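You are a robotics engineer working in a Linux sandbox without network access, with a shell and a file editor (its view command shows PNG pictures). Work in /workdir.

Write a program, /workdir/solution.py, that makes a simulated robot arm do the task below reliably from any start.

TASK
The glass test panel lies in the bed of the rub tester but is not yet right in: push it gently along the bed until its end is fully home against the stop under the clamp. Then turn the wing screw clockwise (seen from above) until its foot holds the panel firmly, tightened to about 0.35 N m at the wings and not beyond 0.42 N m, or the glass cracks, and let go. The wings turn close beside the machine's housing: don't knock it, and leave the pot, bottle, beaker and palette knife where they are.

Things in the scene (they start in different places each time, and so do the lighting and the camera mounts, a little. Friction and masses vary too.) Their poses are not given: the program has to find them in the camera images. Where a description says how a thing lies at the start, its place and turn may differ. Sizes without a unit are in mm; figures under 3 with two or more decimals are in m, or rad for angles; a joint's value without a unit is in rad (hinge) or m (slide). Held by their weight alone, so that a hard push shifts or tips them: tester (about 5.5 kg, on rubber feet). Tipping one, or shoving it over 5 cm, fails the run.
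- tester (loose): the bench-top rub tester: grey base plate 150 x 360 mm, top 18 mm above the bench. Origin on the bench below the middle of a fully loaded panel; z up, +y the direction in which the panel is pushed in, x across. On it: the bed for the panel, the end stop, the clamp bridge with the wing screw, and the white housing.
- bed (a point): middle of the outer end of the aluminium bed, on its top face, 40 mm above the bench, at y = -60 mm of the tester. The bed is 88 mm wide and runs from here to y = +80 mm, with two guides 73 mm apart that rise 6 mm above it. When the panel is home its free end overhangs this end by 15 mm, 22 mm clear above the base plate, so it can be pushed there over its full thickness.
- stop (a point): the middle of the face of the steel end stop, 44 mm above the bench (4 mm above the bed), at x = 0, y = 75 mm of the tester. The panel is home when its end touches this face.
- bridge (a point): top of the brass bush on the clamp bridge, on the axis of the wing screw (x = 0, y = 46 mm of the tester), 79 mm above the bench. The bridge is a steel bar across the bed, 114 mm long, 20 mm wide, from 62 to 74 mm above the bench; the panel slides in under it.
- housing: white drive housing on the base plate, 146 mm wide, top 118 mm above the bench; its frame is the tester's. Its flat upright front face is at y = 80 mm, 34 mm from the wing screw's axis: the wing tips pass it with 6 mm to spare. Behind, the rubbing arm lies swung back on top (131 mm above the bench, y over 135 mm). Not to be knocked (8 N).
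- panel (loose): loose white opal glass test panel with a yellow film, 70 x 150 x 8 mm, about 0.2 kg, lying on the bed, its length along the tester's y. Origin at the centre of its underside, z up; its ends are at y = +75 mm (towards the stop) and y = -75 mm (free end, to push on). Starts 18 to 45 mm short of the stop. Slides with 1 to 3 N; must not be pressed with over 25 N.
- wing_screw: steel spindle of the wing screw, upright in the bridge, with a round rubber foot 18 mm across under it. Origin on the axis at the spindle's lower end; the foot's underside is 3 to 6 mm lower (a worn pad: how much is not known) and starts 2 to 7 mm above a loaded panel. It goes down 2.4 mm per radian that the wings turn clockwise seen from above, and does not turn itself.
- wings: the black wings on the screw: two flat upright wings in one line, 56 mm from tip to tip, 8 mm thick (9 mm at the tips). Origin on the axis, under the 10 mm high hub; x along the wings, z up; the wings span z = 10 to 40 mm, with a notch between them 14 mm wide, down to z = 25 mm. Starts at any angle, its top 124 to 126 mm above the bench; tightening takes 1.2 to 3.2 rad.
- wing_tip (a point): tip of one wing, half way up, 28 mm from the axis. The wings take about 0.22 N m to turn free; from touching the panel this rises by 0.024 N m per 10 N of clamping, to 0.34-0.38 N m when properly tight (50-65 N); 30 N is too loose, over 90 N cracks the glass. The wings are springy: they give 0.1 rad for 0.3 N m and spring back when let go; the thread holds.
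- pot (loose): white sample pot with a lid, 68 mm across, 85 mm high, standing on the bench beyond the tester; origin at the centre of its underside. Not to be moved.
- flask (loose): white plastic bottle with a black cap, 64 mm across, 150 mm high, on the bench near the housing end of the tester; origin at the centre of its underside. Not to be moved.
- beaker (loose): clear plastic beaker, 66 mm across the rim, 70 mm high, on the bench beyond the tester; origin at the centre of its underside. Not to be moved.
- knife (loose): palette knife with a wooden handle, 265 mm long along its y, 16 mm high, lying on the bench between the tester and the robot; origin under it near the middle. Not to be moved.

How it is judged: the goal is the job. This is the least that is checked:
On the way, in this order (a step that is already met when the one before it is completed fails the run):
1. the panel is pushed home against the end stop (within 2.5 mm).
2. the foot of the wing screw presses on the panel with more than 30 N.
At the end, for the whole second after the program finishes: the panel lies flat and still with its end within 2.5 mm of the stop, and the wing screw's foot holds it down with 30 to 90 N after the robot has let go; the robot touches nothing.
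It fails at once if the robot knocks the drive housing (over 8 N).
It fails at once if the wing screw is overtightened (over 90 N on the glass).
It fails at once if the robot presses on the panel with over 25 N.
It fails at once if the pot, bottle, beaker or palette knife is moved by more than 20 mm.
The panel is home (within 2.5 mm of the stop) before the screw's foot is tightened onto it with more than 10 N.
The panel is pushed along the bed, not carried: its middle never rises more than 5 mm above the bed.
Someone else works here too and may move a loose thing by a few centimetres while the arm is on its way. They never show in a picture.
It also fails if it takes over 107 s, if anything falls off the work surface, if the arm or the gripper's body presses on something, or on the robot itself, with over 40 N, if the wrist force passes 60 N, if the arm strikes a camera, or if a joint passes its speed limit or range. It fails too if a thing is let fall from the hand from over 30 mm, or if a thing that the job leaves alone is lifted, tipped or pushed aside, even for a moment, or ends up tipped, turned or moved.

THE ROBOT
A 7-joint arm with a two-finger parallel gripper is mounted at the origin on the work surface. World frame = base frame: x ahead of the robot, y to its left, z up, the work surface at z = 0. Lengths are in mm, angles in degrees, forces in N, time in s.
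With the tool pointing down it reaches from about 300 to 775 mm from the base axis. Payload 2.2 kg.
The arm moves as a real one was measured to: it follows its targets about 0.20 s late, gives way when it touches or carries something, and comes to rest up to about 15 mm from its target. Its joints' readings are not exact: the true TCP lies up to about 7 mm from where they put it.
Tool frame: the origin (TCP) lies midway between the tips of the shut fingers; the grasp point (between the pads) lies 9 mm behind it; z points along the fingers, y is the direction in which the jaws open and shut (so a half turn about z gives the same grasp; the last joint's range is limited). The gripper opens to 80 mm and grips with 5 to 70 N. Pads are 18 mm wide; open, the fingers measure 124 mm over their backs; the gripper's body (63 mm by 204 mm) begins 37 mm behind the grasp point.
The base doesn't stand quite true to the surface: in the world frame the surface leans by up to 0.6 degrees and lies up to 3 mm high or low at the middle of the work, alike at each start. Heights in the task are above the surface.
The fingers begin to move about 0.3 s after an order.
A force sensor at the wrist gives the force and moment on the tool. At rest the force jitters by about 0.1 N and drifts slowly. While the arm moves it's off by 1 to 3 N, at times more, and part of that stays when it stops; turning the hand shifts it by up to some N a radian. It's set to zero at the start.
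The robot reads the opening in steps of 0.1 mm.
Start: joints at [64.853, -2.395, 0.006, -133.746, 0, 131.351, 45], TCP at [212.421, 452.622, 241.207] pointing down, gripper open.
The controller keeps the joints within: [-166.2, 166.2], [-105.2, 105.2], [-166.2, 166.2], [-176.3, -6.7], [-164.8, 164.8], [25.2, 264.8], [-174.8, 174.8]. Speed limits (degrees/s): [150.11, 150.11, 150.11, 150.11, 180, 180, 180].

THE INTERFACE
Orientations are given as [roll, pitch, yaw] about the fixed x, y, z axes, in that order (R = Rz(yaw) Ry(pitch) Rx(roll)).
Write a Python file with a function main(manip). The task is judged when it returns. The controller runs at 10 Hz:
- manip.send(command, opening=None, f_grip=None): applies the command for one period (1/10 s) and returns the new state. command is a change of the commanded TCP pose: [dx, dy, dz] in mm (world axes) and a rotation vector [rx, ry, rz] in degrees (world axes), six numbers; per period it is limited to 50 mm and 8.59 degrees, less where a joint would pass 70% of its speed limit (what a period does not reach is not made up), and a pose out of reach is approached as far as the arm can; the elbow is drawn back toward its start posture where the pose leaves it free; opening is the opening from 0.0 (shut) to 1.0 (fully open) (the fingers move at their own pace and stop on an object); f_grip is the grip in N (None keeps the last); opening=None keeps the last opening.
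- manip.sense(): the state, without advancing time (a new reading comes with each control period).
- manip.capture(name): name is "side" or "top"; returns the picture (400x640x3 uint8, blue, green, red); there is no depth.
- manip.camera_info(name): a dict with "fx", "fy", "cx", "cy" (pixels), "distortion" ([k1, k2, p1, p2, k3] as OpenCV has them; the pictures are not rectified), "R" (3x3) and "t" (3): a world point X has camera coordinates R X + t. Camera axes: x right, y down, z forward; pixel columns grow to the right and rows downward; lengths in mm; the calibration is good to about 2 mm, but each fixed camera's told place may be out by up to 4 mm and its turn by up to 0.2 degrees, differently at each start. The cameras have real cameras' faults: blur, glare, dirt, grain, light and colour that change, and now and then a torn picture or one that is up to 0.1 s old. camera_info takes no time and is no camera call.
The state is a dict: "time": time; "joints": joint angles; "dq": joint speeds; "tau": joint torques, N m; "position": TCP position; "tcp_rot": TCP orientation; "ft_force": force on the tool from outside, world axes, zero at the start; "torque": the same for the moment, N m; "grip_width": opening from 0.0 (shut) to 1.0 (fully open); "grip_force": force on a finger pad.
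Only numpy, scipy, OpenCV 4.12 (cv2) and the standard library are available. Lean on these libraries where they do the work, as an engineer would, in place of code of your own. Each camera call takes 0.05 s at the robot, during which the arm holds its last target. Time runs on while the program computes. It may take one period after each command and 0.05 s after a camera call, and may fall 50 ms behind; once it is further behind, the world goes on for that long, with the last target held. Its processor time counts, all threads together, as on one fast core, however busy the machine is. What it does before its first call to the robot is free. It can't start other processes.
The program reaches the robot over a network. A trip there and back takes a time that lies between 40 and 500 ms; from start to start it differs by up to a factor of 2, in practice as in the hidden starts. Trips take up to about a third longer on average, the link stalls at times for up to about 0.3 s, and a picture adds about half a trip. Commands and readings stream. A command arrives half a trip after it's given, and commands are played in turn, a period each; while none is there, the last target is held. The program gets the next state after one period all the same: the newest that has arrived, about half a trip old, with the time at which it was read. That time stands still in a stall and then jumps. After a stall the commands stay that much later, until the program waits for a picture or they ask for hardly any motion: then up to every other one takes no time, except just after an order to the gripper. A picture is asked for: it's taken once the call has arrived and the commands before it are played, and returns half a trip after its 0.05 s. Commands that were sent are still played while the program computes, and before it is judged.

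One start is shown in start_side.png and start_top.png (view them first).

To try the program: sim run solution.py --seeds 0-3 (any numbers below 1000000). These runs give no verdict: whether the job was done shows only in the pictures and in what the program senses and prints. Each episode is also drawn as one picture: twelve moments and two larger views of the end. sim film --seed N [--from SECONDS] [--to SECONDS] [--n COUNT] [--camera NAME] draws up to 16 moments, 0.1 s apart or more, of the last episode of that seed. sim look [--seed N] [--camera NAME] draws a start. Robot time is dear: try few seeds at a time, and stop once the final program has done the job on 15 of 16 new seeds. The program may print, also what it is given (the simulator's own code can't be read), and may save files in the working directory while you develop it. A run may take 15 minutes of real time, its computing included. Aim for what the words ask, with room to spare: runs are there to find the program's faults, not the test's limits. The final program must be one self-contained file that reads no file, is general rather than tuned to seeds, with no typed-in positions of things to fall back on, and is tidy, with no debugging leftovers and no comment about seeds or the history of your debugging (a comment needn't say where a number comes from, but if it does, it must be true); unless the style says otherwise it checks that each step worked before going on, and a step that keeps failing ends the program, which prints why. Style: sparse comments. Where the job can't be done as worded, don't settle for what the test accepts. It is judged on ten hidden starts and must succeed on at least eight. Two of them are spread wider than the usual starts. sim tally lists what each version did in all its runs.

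View /workdir/start_side.png

View /workdir/start_top.png

```bash
cd /workdir; ls -la; sim --help; sim run --help; sim look --help; sim film --help; nproc; python3 -V
```

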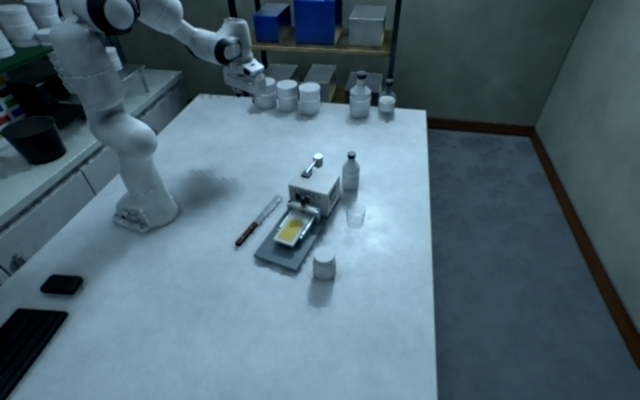

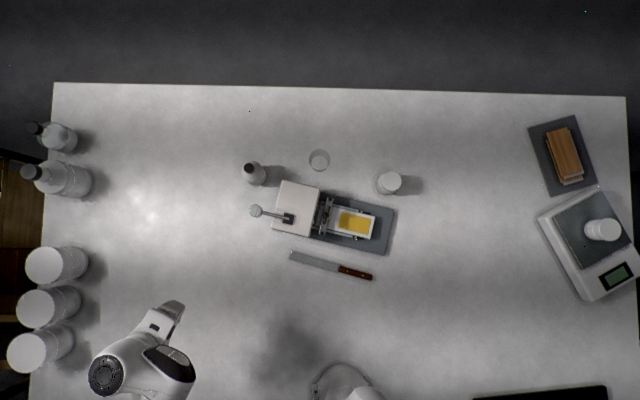

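```text
total 612
drwxr-xr-x  3 agent agent   4096 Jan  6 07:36 .
drwxr-xr-x 23 root  root    4096 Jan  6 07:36 ..
drwxr-xr-x  2 agent agent   4096 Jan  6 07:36 pics
-rw-r--r--  1 agent agent 284118 Jan  1  1970 start_side.png
-rw-r--r--  1 agent agent 326995 Jan  1  1970 start_top.png
usage: sim [-h] {run,look,film,tally} ...

positional arguments:
  {run,look,film,tally}

options:
  -h, --help            show this help message and exit
usage: sim run [-h] [--seeds SEEDS] [--film] program

positional arguments:
  program

options:
  -h, --help     show this help message and exit
  --seeds SEEDS
  --film
usage: sim look [-h] [--seed SEED] [--camera CAMERA]

options:
  -h, --help       show this help message and exit
  --seed SEED
  --camera CAMERA
usage: sim film [-h] [--seed SEED] [--from START] [--to STOP] [--n N]
                [--camera CAMERA]

options:
  -h, --help       show this help message and exit
  --seed SEED
  --from START
  --to STOP
  --n N
  --camera CAMERA
4
Python 3.13.15
```

```bash
cd /workdir; mkdir -p d; cat > cap.py <<'E'
import numpy as np, cv2, pickle, time, os
def main(manip):
    D={'info':{n:manip.camera_info(n) for n in('top','side')},'top':[],'side':[]}
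    s=manip.sense(); print(s)
    for i in range(5):
        for n in ('top','side'):
            D[n].append(manip.capture(n))
        print(manip.sense()['time'])
    print(D['info'])
    k=len([f for f in os.listdir('/workdir/d') if f.startswith('cap')])
    pickle.dump(D,open('/workdir/d/cap%d_%d.pkl'%(k,int(abs(D['info']['top']['t'][0])*1000)),'wb'))
E
time sim run cap.py --seeds 0-3; ls d pics
```

```text
seed 0: ran (3.73 s)
  peaks (forces smoothed over 0.04 s; joint_speed as a share of its limit): {'wrist_N': 0.03, 'joint_speed': 0.0}
  printed:
    {'time': 0.0, 'joints': array([ 6.48530236e+01, -2.40957846e+00,  5.85242187e-03, -1.33813549e+02,
           -1.30949685e-05,  1.31342791e+02,  4.50002199e+01]), 'dq': array([-0.07238031, -0.06372517, -0.0538439 ,  0.00652808,  0.03740325,
            0.10038906,  0.01354754]), 'tau': array([ -0.06901207, -26.87313758,  -0.04346984,  20.82827376,
             0.46277953,   2.31426846,   0.11305343]), 'position': array([212.21052493, 452.17471522, 240.81194218]), 'tcp_rot': array([1.79999744e+02, 6.11801663e-02, 6.48585931e+01]), 'ft_force': array([0., 0., 0.]), 'torque': array([-0.00140651, -0.00090978, -0.00211562]), 'grip_force': 0.0, 'grip_width': 1.0000496894409938}
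    0.4167
    0.9
    1.3917
    1.8833
    2.3583
    {'top': {'fx': 392.7, 'fy': 392.06, 'cx': 324.58, 'cy': 202.39, 'distortion': array([-5.397e-02,  6.045e-02, -7.000e-05,  4.300e-04, -1.970e-02]), 'R': array([[-5.91531552e-03, -9.99981181e-01, -1.62715468e-03],
           [-9.93068556e-01,  6.06542333e-03, -1.17379958e-01],
           [ 1.17387619e-01,  9.21536653e-04, -9.93085745e-01]]), 't': array([  74.1325475 ,  581.86008023, 1175.30241239])}, 'side': {'fx': 355.4888888888889, 'fy': 355.4888888888889, 'cx': 319.5, 'cy': 199.5, 'distortion': array([-0.05,  0.06,  0.  ,  0.  ,  0.  ]), 'R': array([[ 0.97260646,  0.23223523,  0.01017248],
           [ 0.1585398 , -0.63069309, -0.7596653 ],
           [-0.17000533,  0.74046811, -0.65023469]]), 't': array([-580.23272795,   22.0982001 , 1238.95068351])}}
seed 1: ran (4.2 s)
  peaks (forces smoothed over 0.04 s; joint_speed as a share of its limit): {'wrist_N': 0.03, 'joint_speed': 0.0}
  printed:
    {'time': 0.0, 'joints': array([ 6.48530965e+01, -2.40951169e+00,  5.75082650e-03, -1.33813622e+02,
            7.48417331e-06,  1.31342983e+02,  4.50000759e+01]), 'dq': array([-0.0615352 , -0.03618247,  0.08765167,  0.07068724,  0.04671277,
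            0.04409445,  0.0347951 ]), 'tau': array([-6.21528209e-02, -2.68220983e+01, -1.89333814e-02,  2.08890303e+01,
            5.08244701e-01,  2.33387113e+00,  1.12254288e-01]), 'position': array([212.21075674, 452.17472733, 240.81111066]), 'tcp_rot': array([1.79999764e+02, 6.11267522e-02, 6.48586949e+01]), 'ft_force': array([0., 0., 0.]), 'torque': array([ 0.00208771, -0.00477659,  0.0014132 ]), 'grip_force': 0.0, 'grip_width': 1.0000496894409938}
    0.5
    1.0833
    1.6667
    2.25
    2.825
    {'top': {'fx': 392.7, 'fy': 392.06, 'cx': 324.58, 'cy': 202.39, 'distortion': array([-5.397e-02,  6.045e-02, -7.000e-05,  4.300e-04, -1.970e-02]), 'R': array([[-0.02010994, -0.99978141, -0.0057206 ],
           [-0.99178832,  0.02067131, -0.12620867],
           [ 0.12629933,  0.00313558, -0.99198722]]), 't': array([  94.98527756,  578.92434896, 1194.22821744])}, 'side': {'fx': 355.4888888888889, 'fy': 355.4888888888889, 'cx': 319.5, 'cy': 199.5, 'distortion': array([-0.05,  0.06,  0.  ,  0.  ,  0.  ]), 'R': array([[ 0.97752238,  0.20995293, -0.01922947],
           [ 0.1242072 , -0.64718636, -0.75214519],
           [-0.17036014,  0.73285031, -0.65871682]]), 't': array([-579.0793775 ,   49.81705177, 1239.0685259 ])}}
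seed 2: ran (4.42 s)
  peaks (forces smoothed over 0.04 s; joint_speed as a share of its limit): {'wrist_N': 0.03, 'joint_speed': 0.0}
  printed:
    {'time': 0.0, 'joints': array([ 6.48531945e+01, -2.40950920e+00,  5.79768047e-03, -1.33813556e+02,
           -7.17745402e-05,  1.31343042e+02,  4.50001244e+01]), 'dq': array([ 0.04801529, -0.00659196,  0.05202245, -0.04753976,  0.03755747,
            0.00625259,  0.01186986]), 'tau': array([ -0.06993284, -26.86894657,  -0.09521567,  20.82771704,
             0.47676229,   2.31773242,   0.05784634]), 'position': array([212.21004341, 452.17582602, 240.81167208]), 'tcp_rot': array([1.79999702e+02, 6.10050803e-02, 6.48588436e+01]), 'ft_force': array([0., 0., 0.]), 'torque': array([ 0.00052578,  0.00274305, -0.00149397]), 'grip_force': 0.0, 'grip_width': 1.0000496894409938}
    0.5333
    1.1417
    1.775
    2.4083
    3.025
    {'top': {'fx': 392.7, 'fy': 392.06, 'cx': 324.58, 'cy': 202.39, 'distortion': array([-5.397e-02,  6.045e-02, -7.000e-05,  4.300e-04, -1.970e-02]), 'R': array([[ 0.01483362, -0.99962385,  0.02306781],
           [-0.99253164, -0.01751426, -0.12072362],
           [ 0.12108222, -0.02110477, -0.9924181 ]]), 't': array([  61.56692978,  585.66022669, 1201.24077762])}, 'side': {'fx': 355.4888888888889, 'fy': 355.4888888888889, 'cx': 319.5, 'cy': 199.5, 'distortion': array([-0.05,  0.06,  0.  ,  0.  ,  0.  ]), 'R': array([[ 0.97420191,  0.22534848,  0.01219445],
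           [ 0.16216908, -0.66144685, -0.73224945],
           [-0.15694532,  0.71533637, -0.68092734]]), 't': array([-588.04988495,   11.13823089, 1246.25953569])}}
seed 3: ran (4.36 s)
  peaks (forces smoothed over 0.04 s; joint_speed as a share of its limit): {'wrist_N': 0.03, 'joint_speed': 0.0}
  printed:
    {'time': 0.0, 'joints': array([ 6.48531239e+01, -2.40952231e+00,  5.72491864e-03, -1.33813564e+02,
            1.05532125e-04,  1.31342945e+02,  4.50001474e+01]), 'dq': array([ 0.00930275,  0.00804517, -0.00705841, -0.03027206,  0.00162651,
           -0.0573255 ,  0.00219831]), 'tau': array([-1.81146314e-02, -2.68471510e+01, -6.85686063e-02,  2.07811052e+01,
            4.75435364e-01,  2.34735692e+00,  1.22906411e-01]), 'position': array([212.21069837, 452.17506688, 240.81157584]), 'tcp_rot': array([1.79999838e+02, 6.10970811e-02, 6.48585601e+01]), 'ft_force': array([0., 0., 0.]), 'torque': array([-0.00138946, -0.00193161, -0.00295376]), 'grip_force': 0.0, 'grip_width': 1.0000496894409938}
    0.5333
    1.1417
    1.7583
    2.3667
    2.975
    {'top': {'fx': 392.7, 'fy': 392.06, 'cx': 324.58, 'cy': 202.39, 'distortion': array([-5.397e-02,  6.045e-02, -7.000e-05,  4.300e-04, -1.970e-02]), 'R': array([[ 0.023275  , -0.99964909, -0.01264832],
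           [-0.99548379, -0.0220096 , -0.092345  ],
           [ 0.09203422,  0.01474052, -0.99564673]]), 't': array([  85.73680332,  564.53086528, 1214.76764787])}, 'side': {'fx': 355.4888888888889, 'fy': 355.4888888888889, 'cx': 319.5, 'cy': 199.5, 'distortion': array([-0.05,  0.06,  0.  ,  0.  ,  0.  ]), 'R': array([[ 0.97296899,  0.23078664,  0.0082992 ],
           [ 0.15781471, -0.63823196, -0.75349484],
           [-0.16859973,  0.73443685, -0.65740143]]), 't': array([-565.27871495,   28.83654418, 1219.49367136])}}
4 run
d:
cap0_74132.pkl
cap1_85736.pkl
cap2_61566.pkl
cap3_94985.pkl

pics:

real	0m10.477s
user	0m0.033s
sys	0m0.004s
```

```bash
cd /workdir; cat > v.py <<'E'
import numpy as np, cv2, pickle, glob
def proj(I,X):
    K=np.array([[I['fx'],0,I['cx']],[0,I['fy'],I['cy']],[0,0,1]])
    return cv2.projectPoints(np.array(X,float).reshape(-1,3),cv2.Rodrigues(I['R'])[0],I['t'],K,I['distortion'])[0].reshape(-1,2)
rows=[]
for f in sorted(glob.glob('d/cap*.pkl')):
    D=pickle.load(open(f,'rb')); r=[]
    for n in('top','side'):
        I=D['info'][n]; print(n,-I['R'].T@I['t'])
        im=np.median(D[n],0).astype(np.uint8)
        u,v=proj(I,[520,30,40])[0].astype(int)
        r.append(cv2.resize(im[v-60:v+60,u-100:u+100],None,fx=4,fy=4,interpolation=cv2.INTER_CUBIC))
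    rows.append(np.hstack(r))
cv2.imwrite('a.png',np.vstack(rows))
E
python3 v.py; sim look --seed 0; sim look --seed 0 --camera foo; ls pics
```

View /workdir/a.png

```text
top [ 440.29951522   69.5188404  1235.59540946]
side [ 771.46287843 -768.71581409  828.29835781]
top [ 448.18561512   80.22550112 1262.69547357]
side [ 751.05412938 -746.77791236  828.11643547]
top [ 434.92414059   97.15308184 1261.41589669]
side [ 766.66764449 -751.61127593  863.93910112]
top [ 425.2503258    79.25279615 1258.26777548]
side [ 770.96329764 -754.23142694  842.52953911]
picture: /workdir/pics/look_1.png
look_1.png
refused: cameras: side, top
```

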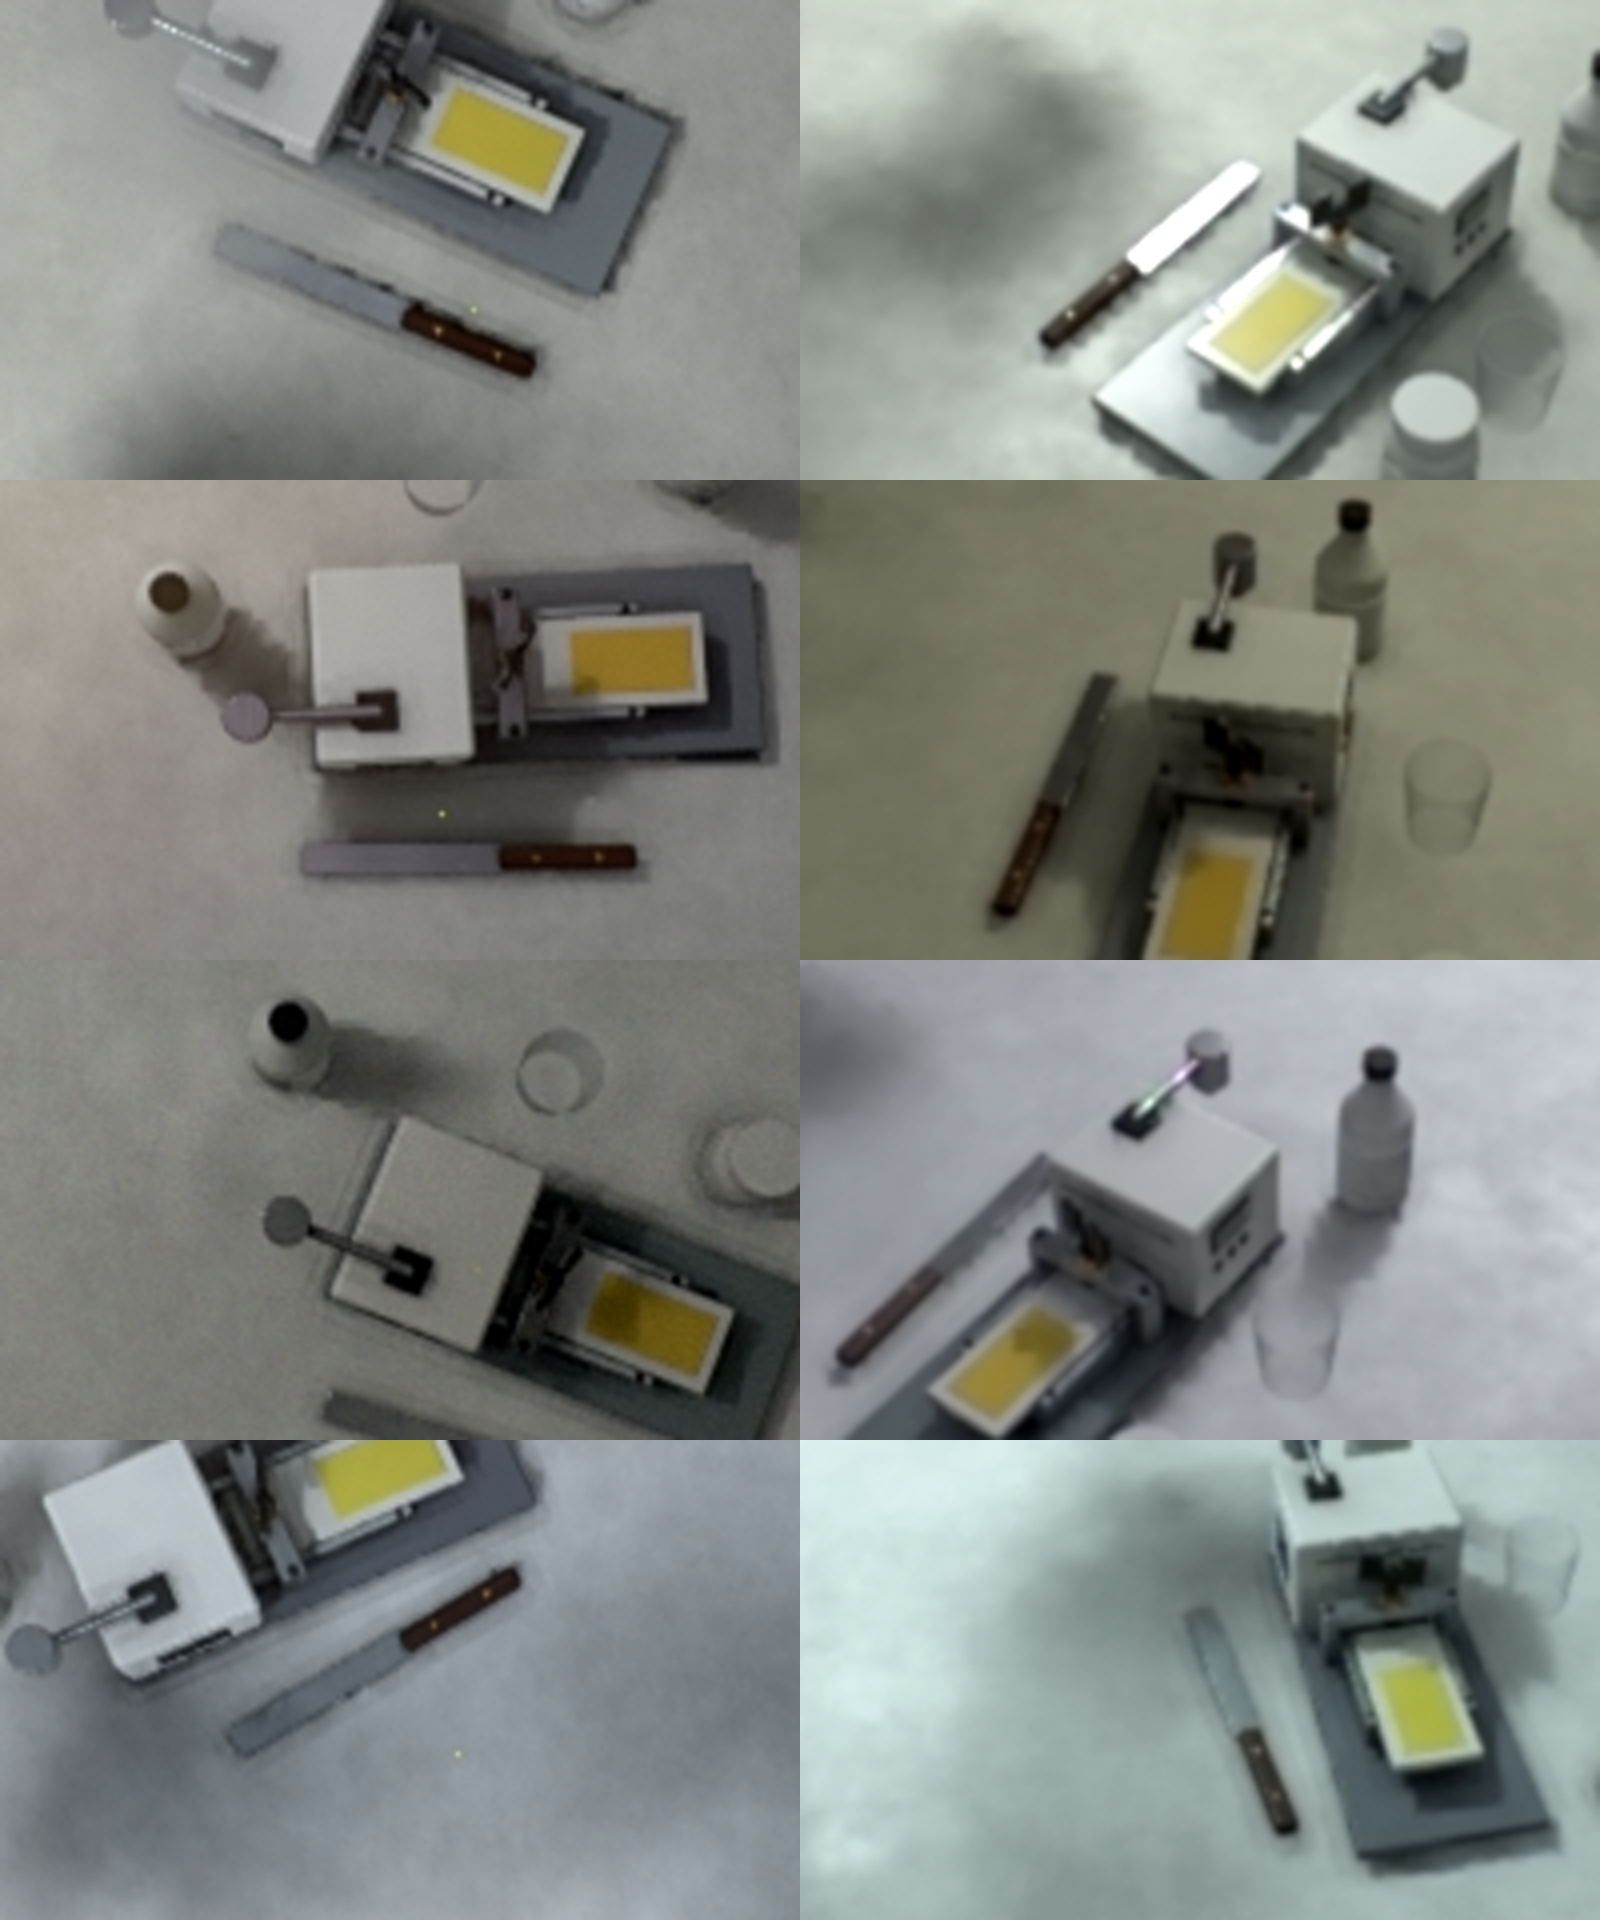

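```bash
cd /workdir; sed -i 's/; print(s)//; /print(/d; s/range(5)/range(3)/' cap.py; sim run cap.py --seeds 4-15 | grep -c ran; cat > lib.py <<'E'
import numpy as np, cv2, pickle, glob
def proj(I,X):
    K=np.array([[I['fx'],0,I['cx']],[0,I['fy'],I['cy']],[0,0,1]])
    return cv2.projectPoints(np.array(X,float).reshape(-1,3),cv2.Rodrigues(I['R'])[0],I['t'],K,I['distortion'])[0].reshape(-1,2)
def back(I,uv,z):
    K=np.array([[I['fx'],0,I['cx']],[0,I['fy'],I['cy']],[0,0,1]])
    p=cv2.undistortPoints(np.array(uv,float).reshape(-1,1,2),K,I['distortion']).reshape(-1,2)
    d=np.c_[p,np.ones(len(p))]@I['R']; c=-I['R'].T@I['t']
    return c+d*((z-c[2])/d[:,2:])
def load():
    return [pickle.load(open(f,'rb')) for f in sorted(glob.glob('d/cap*.pkl'),key=lambda f:int(f[5:].split('_')[0]))]
E
cat > v.py <<'E'
from lib import *
T=[];
for D in load():
    n='top';I=D['info'][n]
    im=np.median(D[n],0).astype(np.uint8)
    T.append(im[90:330,170:490])
cv2.imwrite('a.png',cv2.resize(np.vstack([np.hstack(T[i:i+4]) for i in range(0,16,4)]),None,fx=1.5,fy=1.5,interpolation=cv2.INTER_CUBIC))
T=[];
for D in load():
    n='side';I=D['info'][n]
    im=np.median(D[n],0).astype(np.uint8)
    T.append(im[110:320,170:450])
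cv2.imwrite('b.png',cv2.resize(np.vstack([np.hstack(T[i:i+4]) for i in range(0,16,4)]),None,fx=1.7,fy=1.7,interpolation=cv2.INTER_CUBIC))
E
python3 v.py
```

View /workdir/a.png

View /workdir/b.png

```text
12
```

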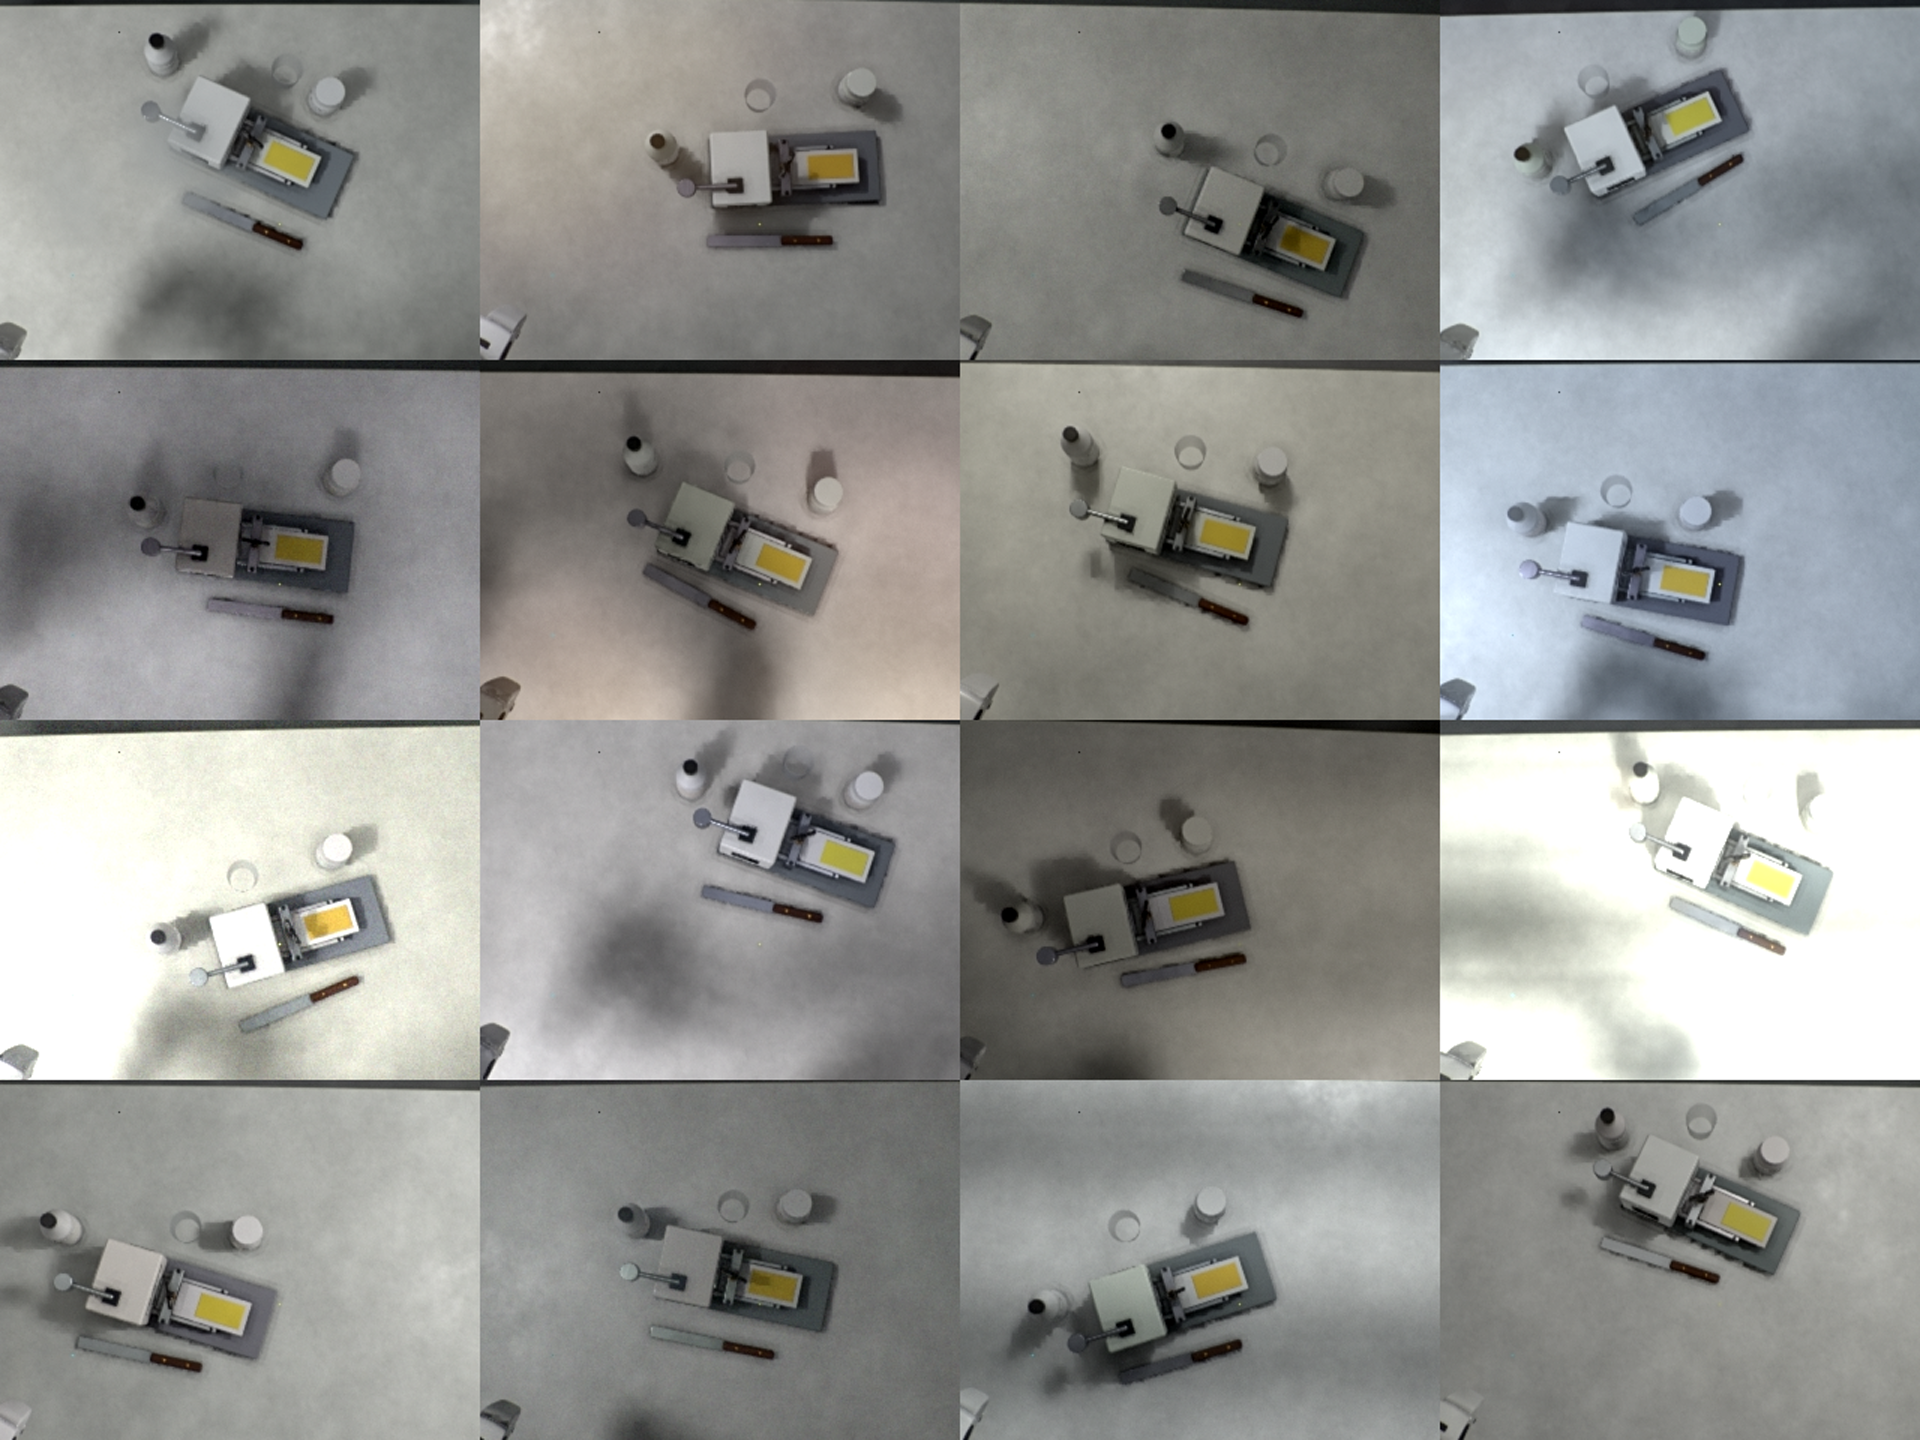

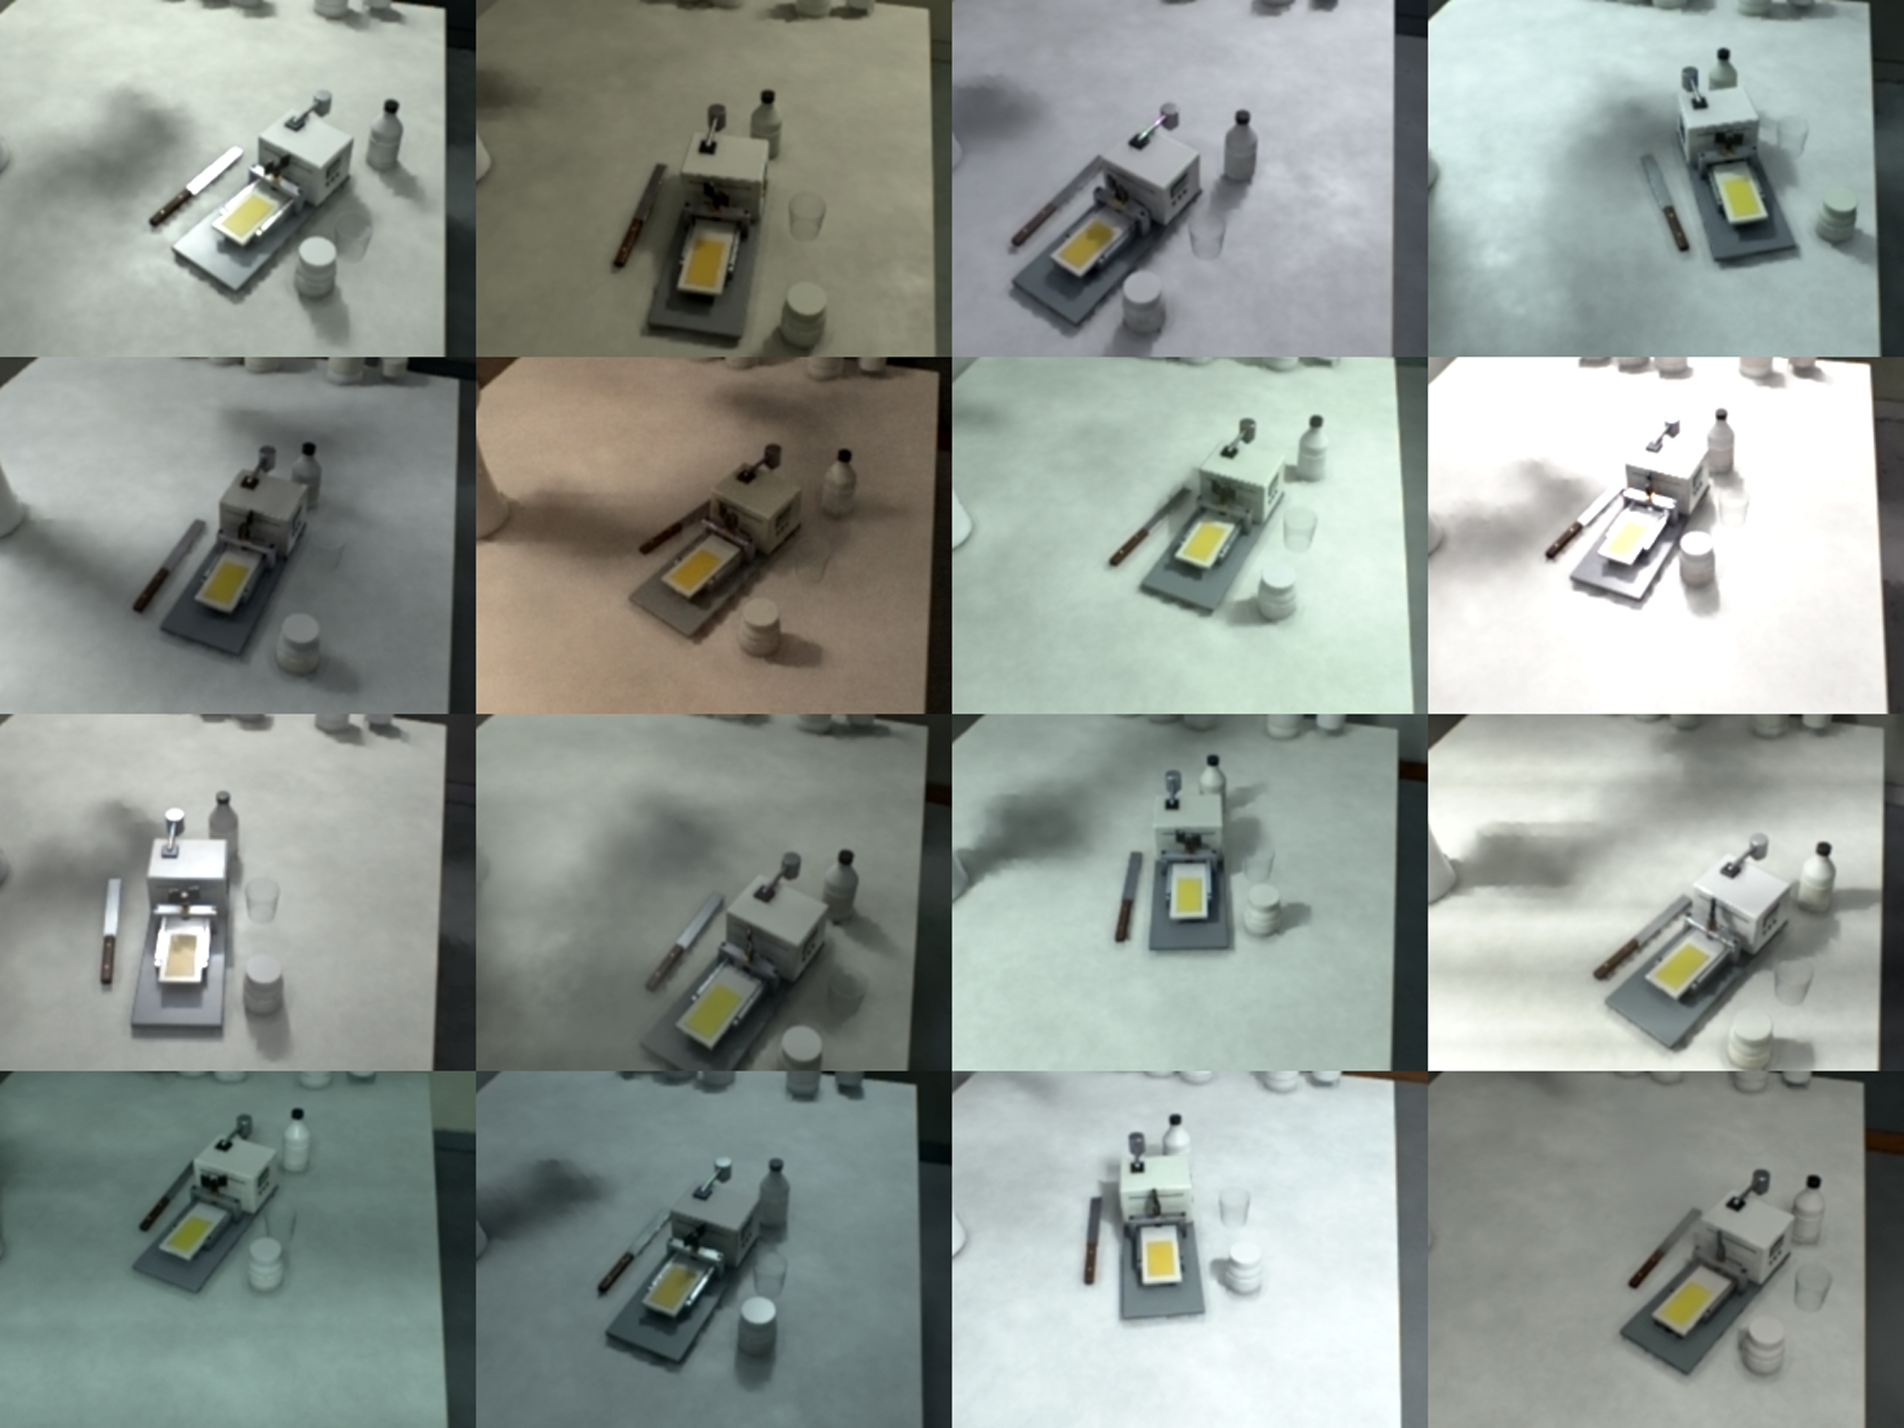

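```bash
cd /workdir; cat >> lib.py <<'E'
def rect(I,im,pose,z,xs,ys):
    X,Y=np.meshgrid(xs,ys); c,s=np.cos(pose[2]),np.sin(pose[2])
    P=np.c_[(pose[0]+c*X-s*Y).ravel(),(pose[1]+s*X+c*Y).ravel(),np.full(X.size,z)]
    uv=proj(I,P).reshape(X.shape+(2,)).astype(np.float32)
    return cv2.remap(im,uv[...,0],uv[...,1],cv2.INTER_CUBIC)
def film(I,im):
    xs=np.arange(250,900,2.);ys=np.arange(-400,400,2.)
    r=rect(I,im.astype(np.float32),(0,0,0),48,xs,ys)
    r=r/np.median(r.reshape(-1,3),0)
    y=(np.minimum(r[...,1],r[...,2])-r[...,0])/(np.maximum(r[...,1],r[...,2])+.1)
    b=cv2.blur(y,(20,20)); _,m,_,l=cv2.minMaxLoc(b)
    n,lab=cv2.connectedComponents((y>m/2).astype(np.uint8))
    v,u=np.nonzero(lab==lab[l[1],l[0]]); P=np.c_[xs[u],ys[v]]
    w,V=np.linalg.eigh(np.cov(P.T)); d=V[:,1]*np.sign(V[1,1])
    return np.r_[P.mean(0),np.arctan2(-d[0],d[1])],np.sqrt(12*w),m
E
cat > v.py <<'E'
from lib import *
np.set_printoptions(precision=2,suppress=True)
T=[]
for D in load():
    o=[]
    for n in('top','side'):
        I=D['info'][n];im=np.median(D[n],0).astype(np.uint8)
        p,s,m=film(I,im); o+=[p[:2],round(np.degrees(p[2]),1),s,round(m,2)]
        if n=='top': T.append(rect(I,im,p,48,np.arange(-110,110),np.arange(330,-170,-1)))
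    print(*o)
cv2.imwrite('a.png',np.vstack([np.hstack(T[i:i+8]) for i in range(0,16,8)]))
E
python3 v.py
```

View /workdir/a.png

```text
[597.56 -43.97] -24.8 [48.55 92.76] 0.51 [596.53 -45.86] -22.1 [45.98 89.45] 0.32
[ 571.48 -145.64] 4.2 [48.03 92.78] 0.49 [ 573.13 -147.46] 5.4 [46.9  92.02] 0.48
[ 431.31 -160.56] -22.0 [47.75 92.68] 0.63 [ 432.13 -164.18] -21.3 [47.37 90.75] 0.43
[689.82  44.02] 22.7 [48.8 93.8] 0.52 [695.52  31.05] 21.7 [47.63 91.4 ] 0.49
[543.96 -67.1 ] -6.4 [48.01 92.54] 0.55 [547.99 -66.88] -5.7 [47.62 91.24] 0.52
[515.1  -51.34] -22.1 [48.23 92.87] 0.52 [517.7  -54.91] -19.8 [47.52 91.19] 0.54
[564.24  28.96] -13.8 [48.77 93.42] 0.52 [563.83  28.91] -12.2 [47.83 92.03] 0.42
[463.06  51.11] -12.6 [47.67 92.11] 0.45 [461.86  48.06] -13.6 [39.84 83.67] 0.16
[ 513.21 -117.99] 14.1 [46.27 91.28] 0.4 [ 506.71 -123.87] 11.8 [42.37 85.86] 0.12
[ 629.01 -207.1 ] -17.9 [47.81 92.15] 0.53 [ 629.59 -204.46] -16.9 [47.18 91.3 ] 0.46
[545.7   61.67] 14.9 [47.36 92.32] 0.61 [545.72  55.45] 15.6 [44.83 88.46] 0.45
[ 597.84 -112.07] -25.2 [46.68 91.39] 0.38 [ 602.99 -113.6 ] -24.2 [46.47 89.54] 0.46
[452.02  97.78] -17.3 [47.7  92.09] 0.52 [446.86  94.38] -15.0 [46.8  88.94] 0.51
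[497.87 -40.46] -12.9 [47.72 92.84] 0.53 [492.37 -42.25] -10.5 [47.74 92.02] 0.38
[493.34  22.2 ] 18.9 [48.03 92.88] 0.46 [496.04  12.65] 18.9 [47.7  88.85] 0.43
[626.47 -55.78] -24.1 [48.81 93.85] 0.47 [626.74 -60.89] -22.0 [48.18 90.85] 0.52
```

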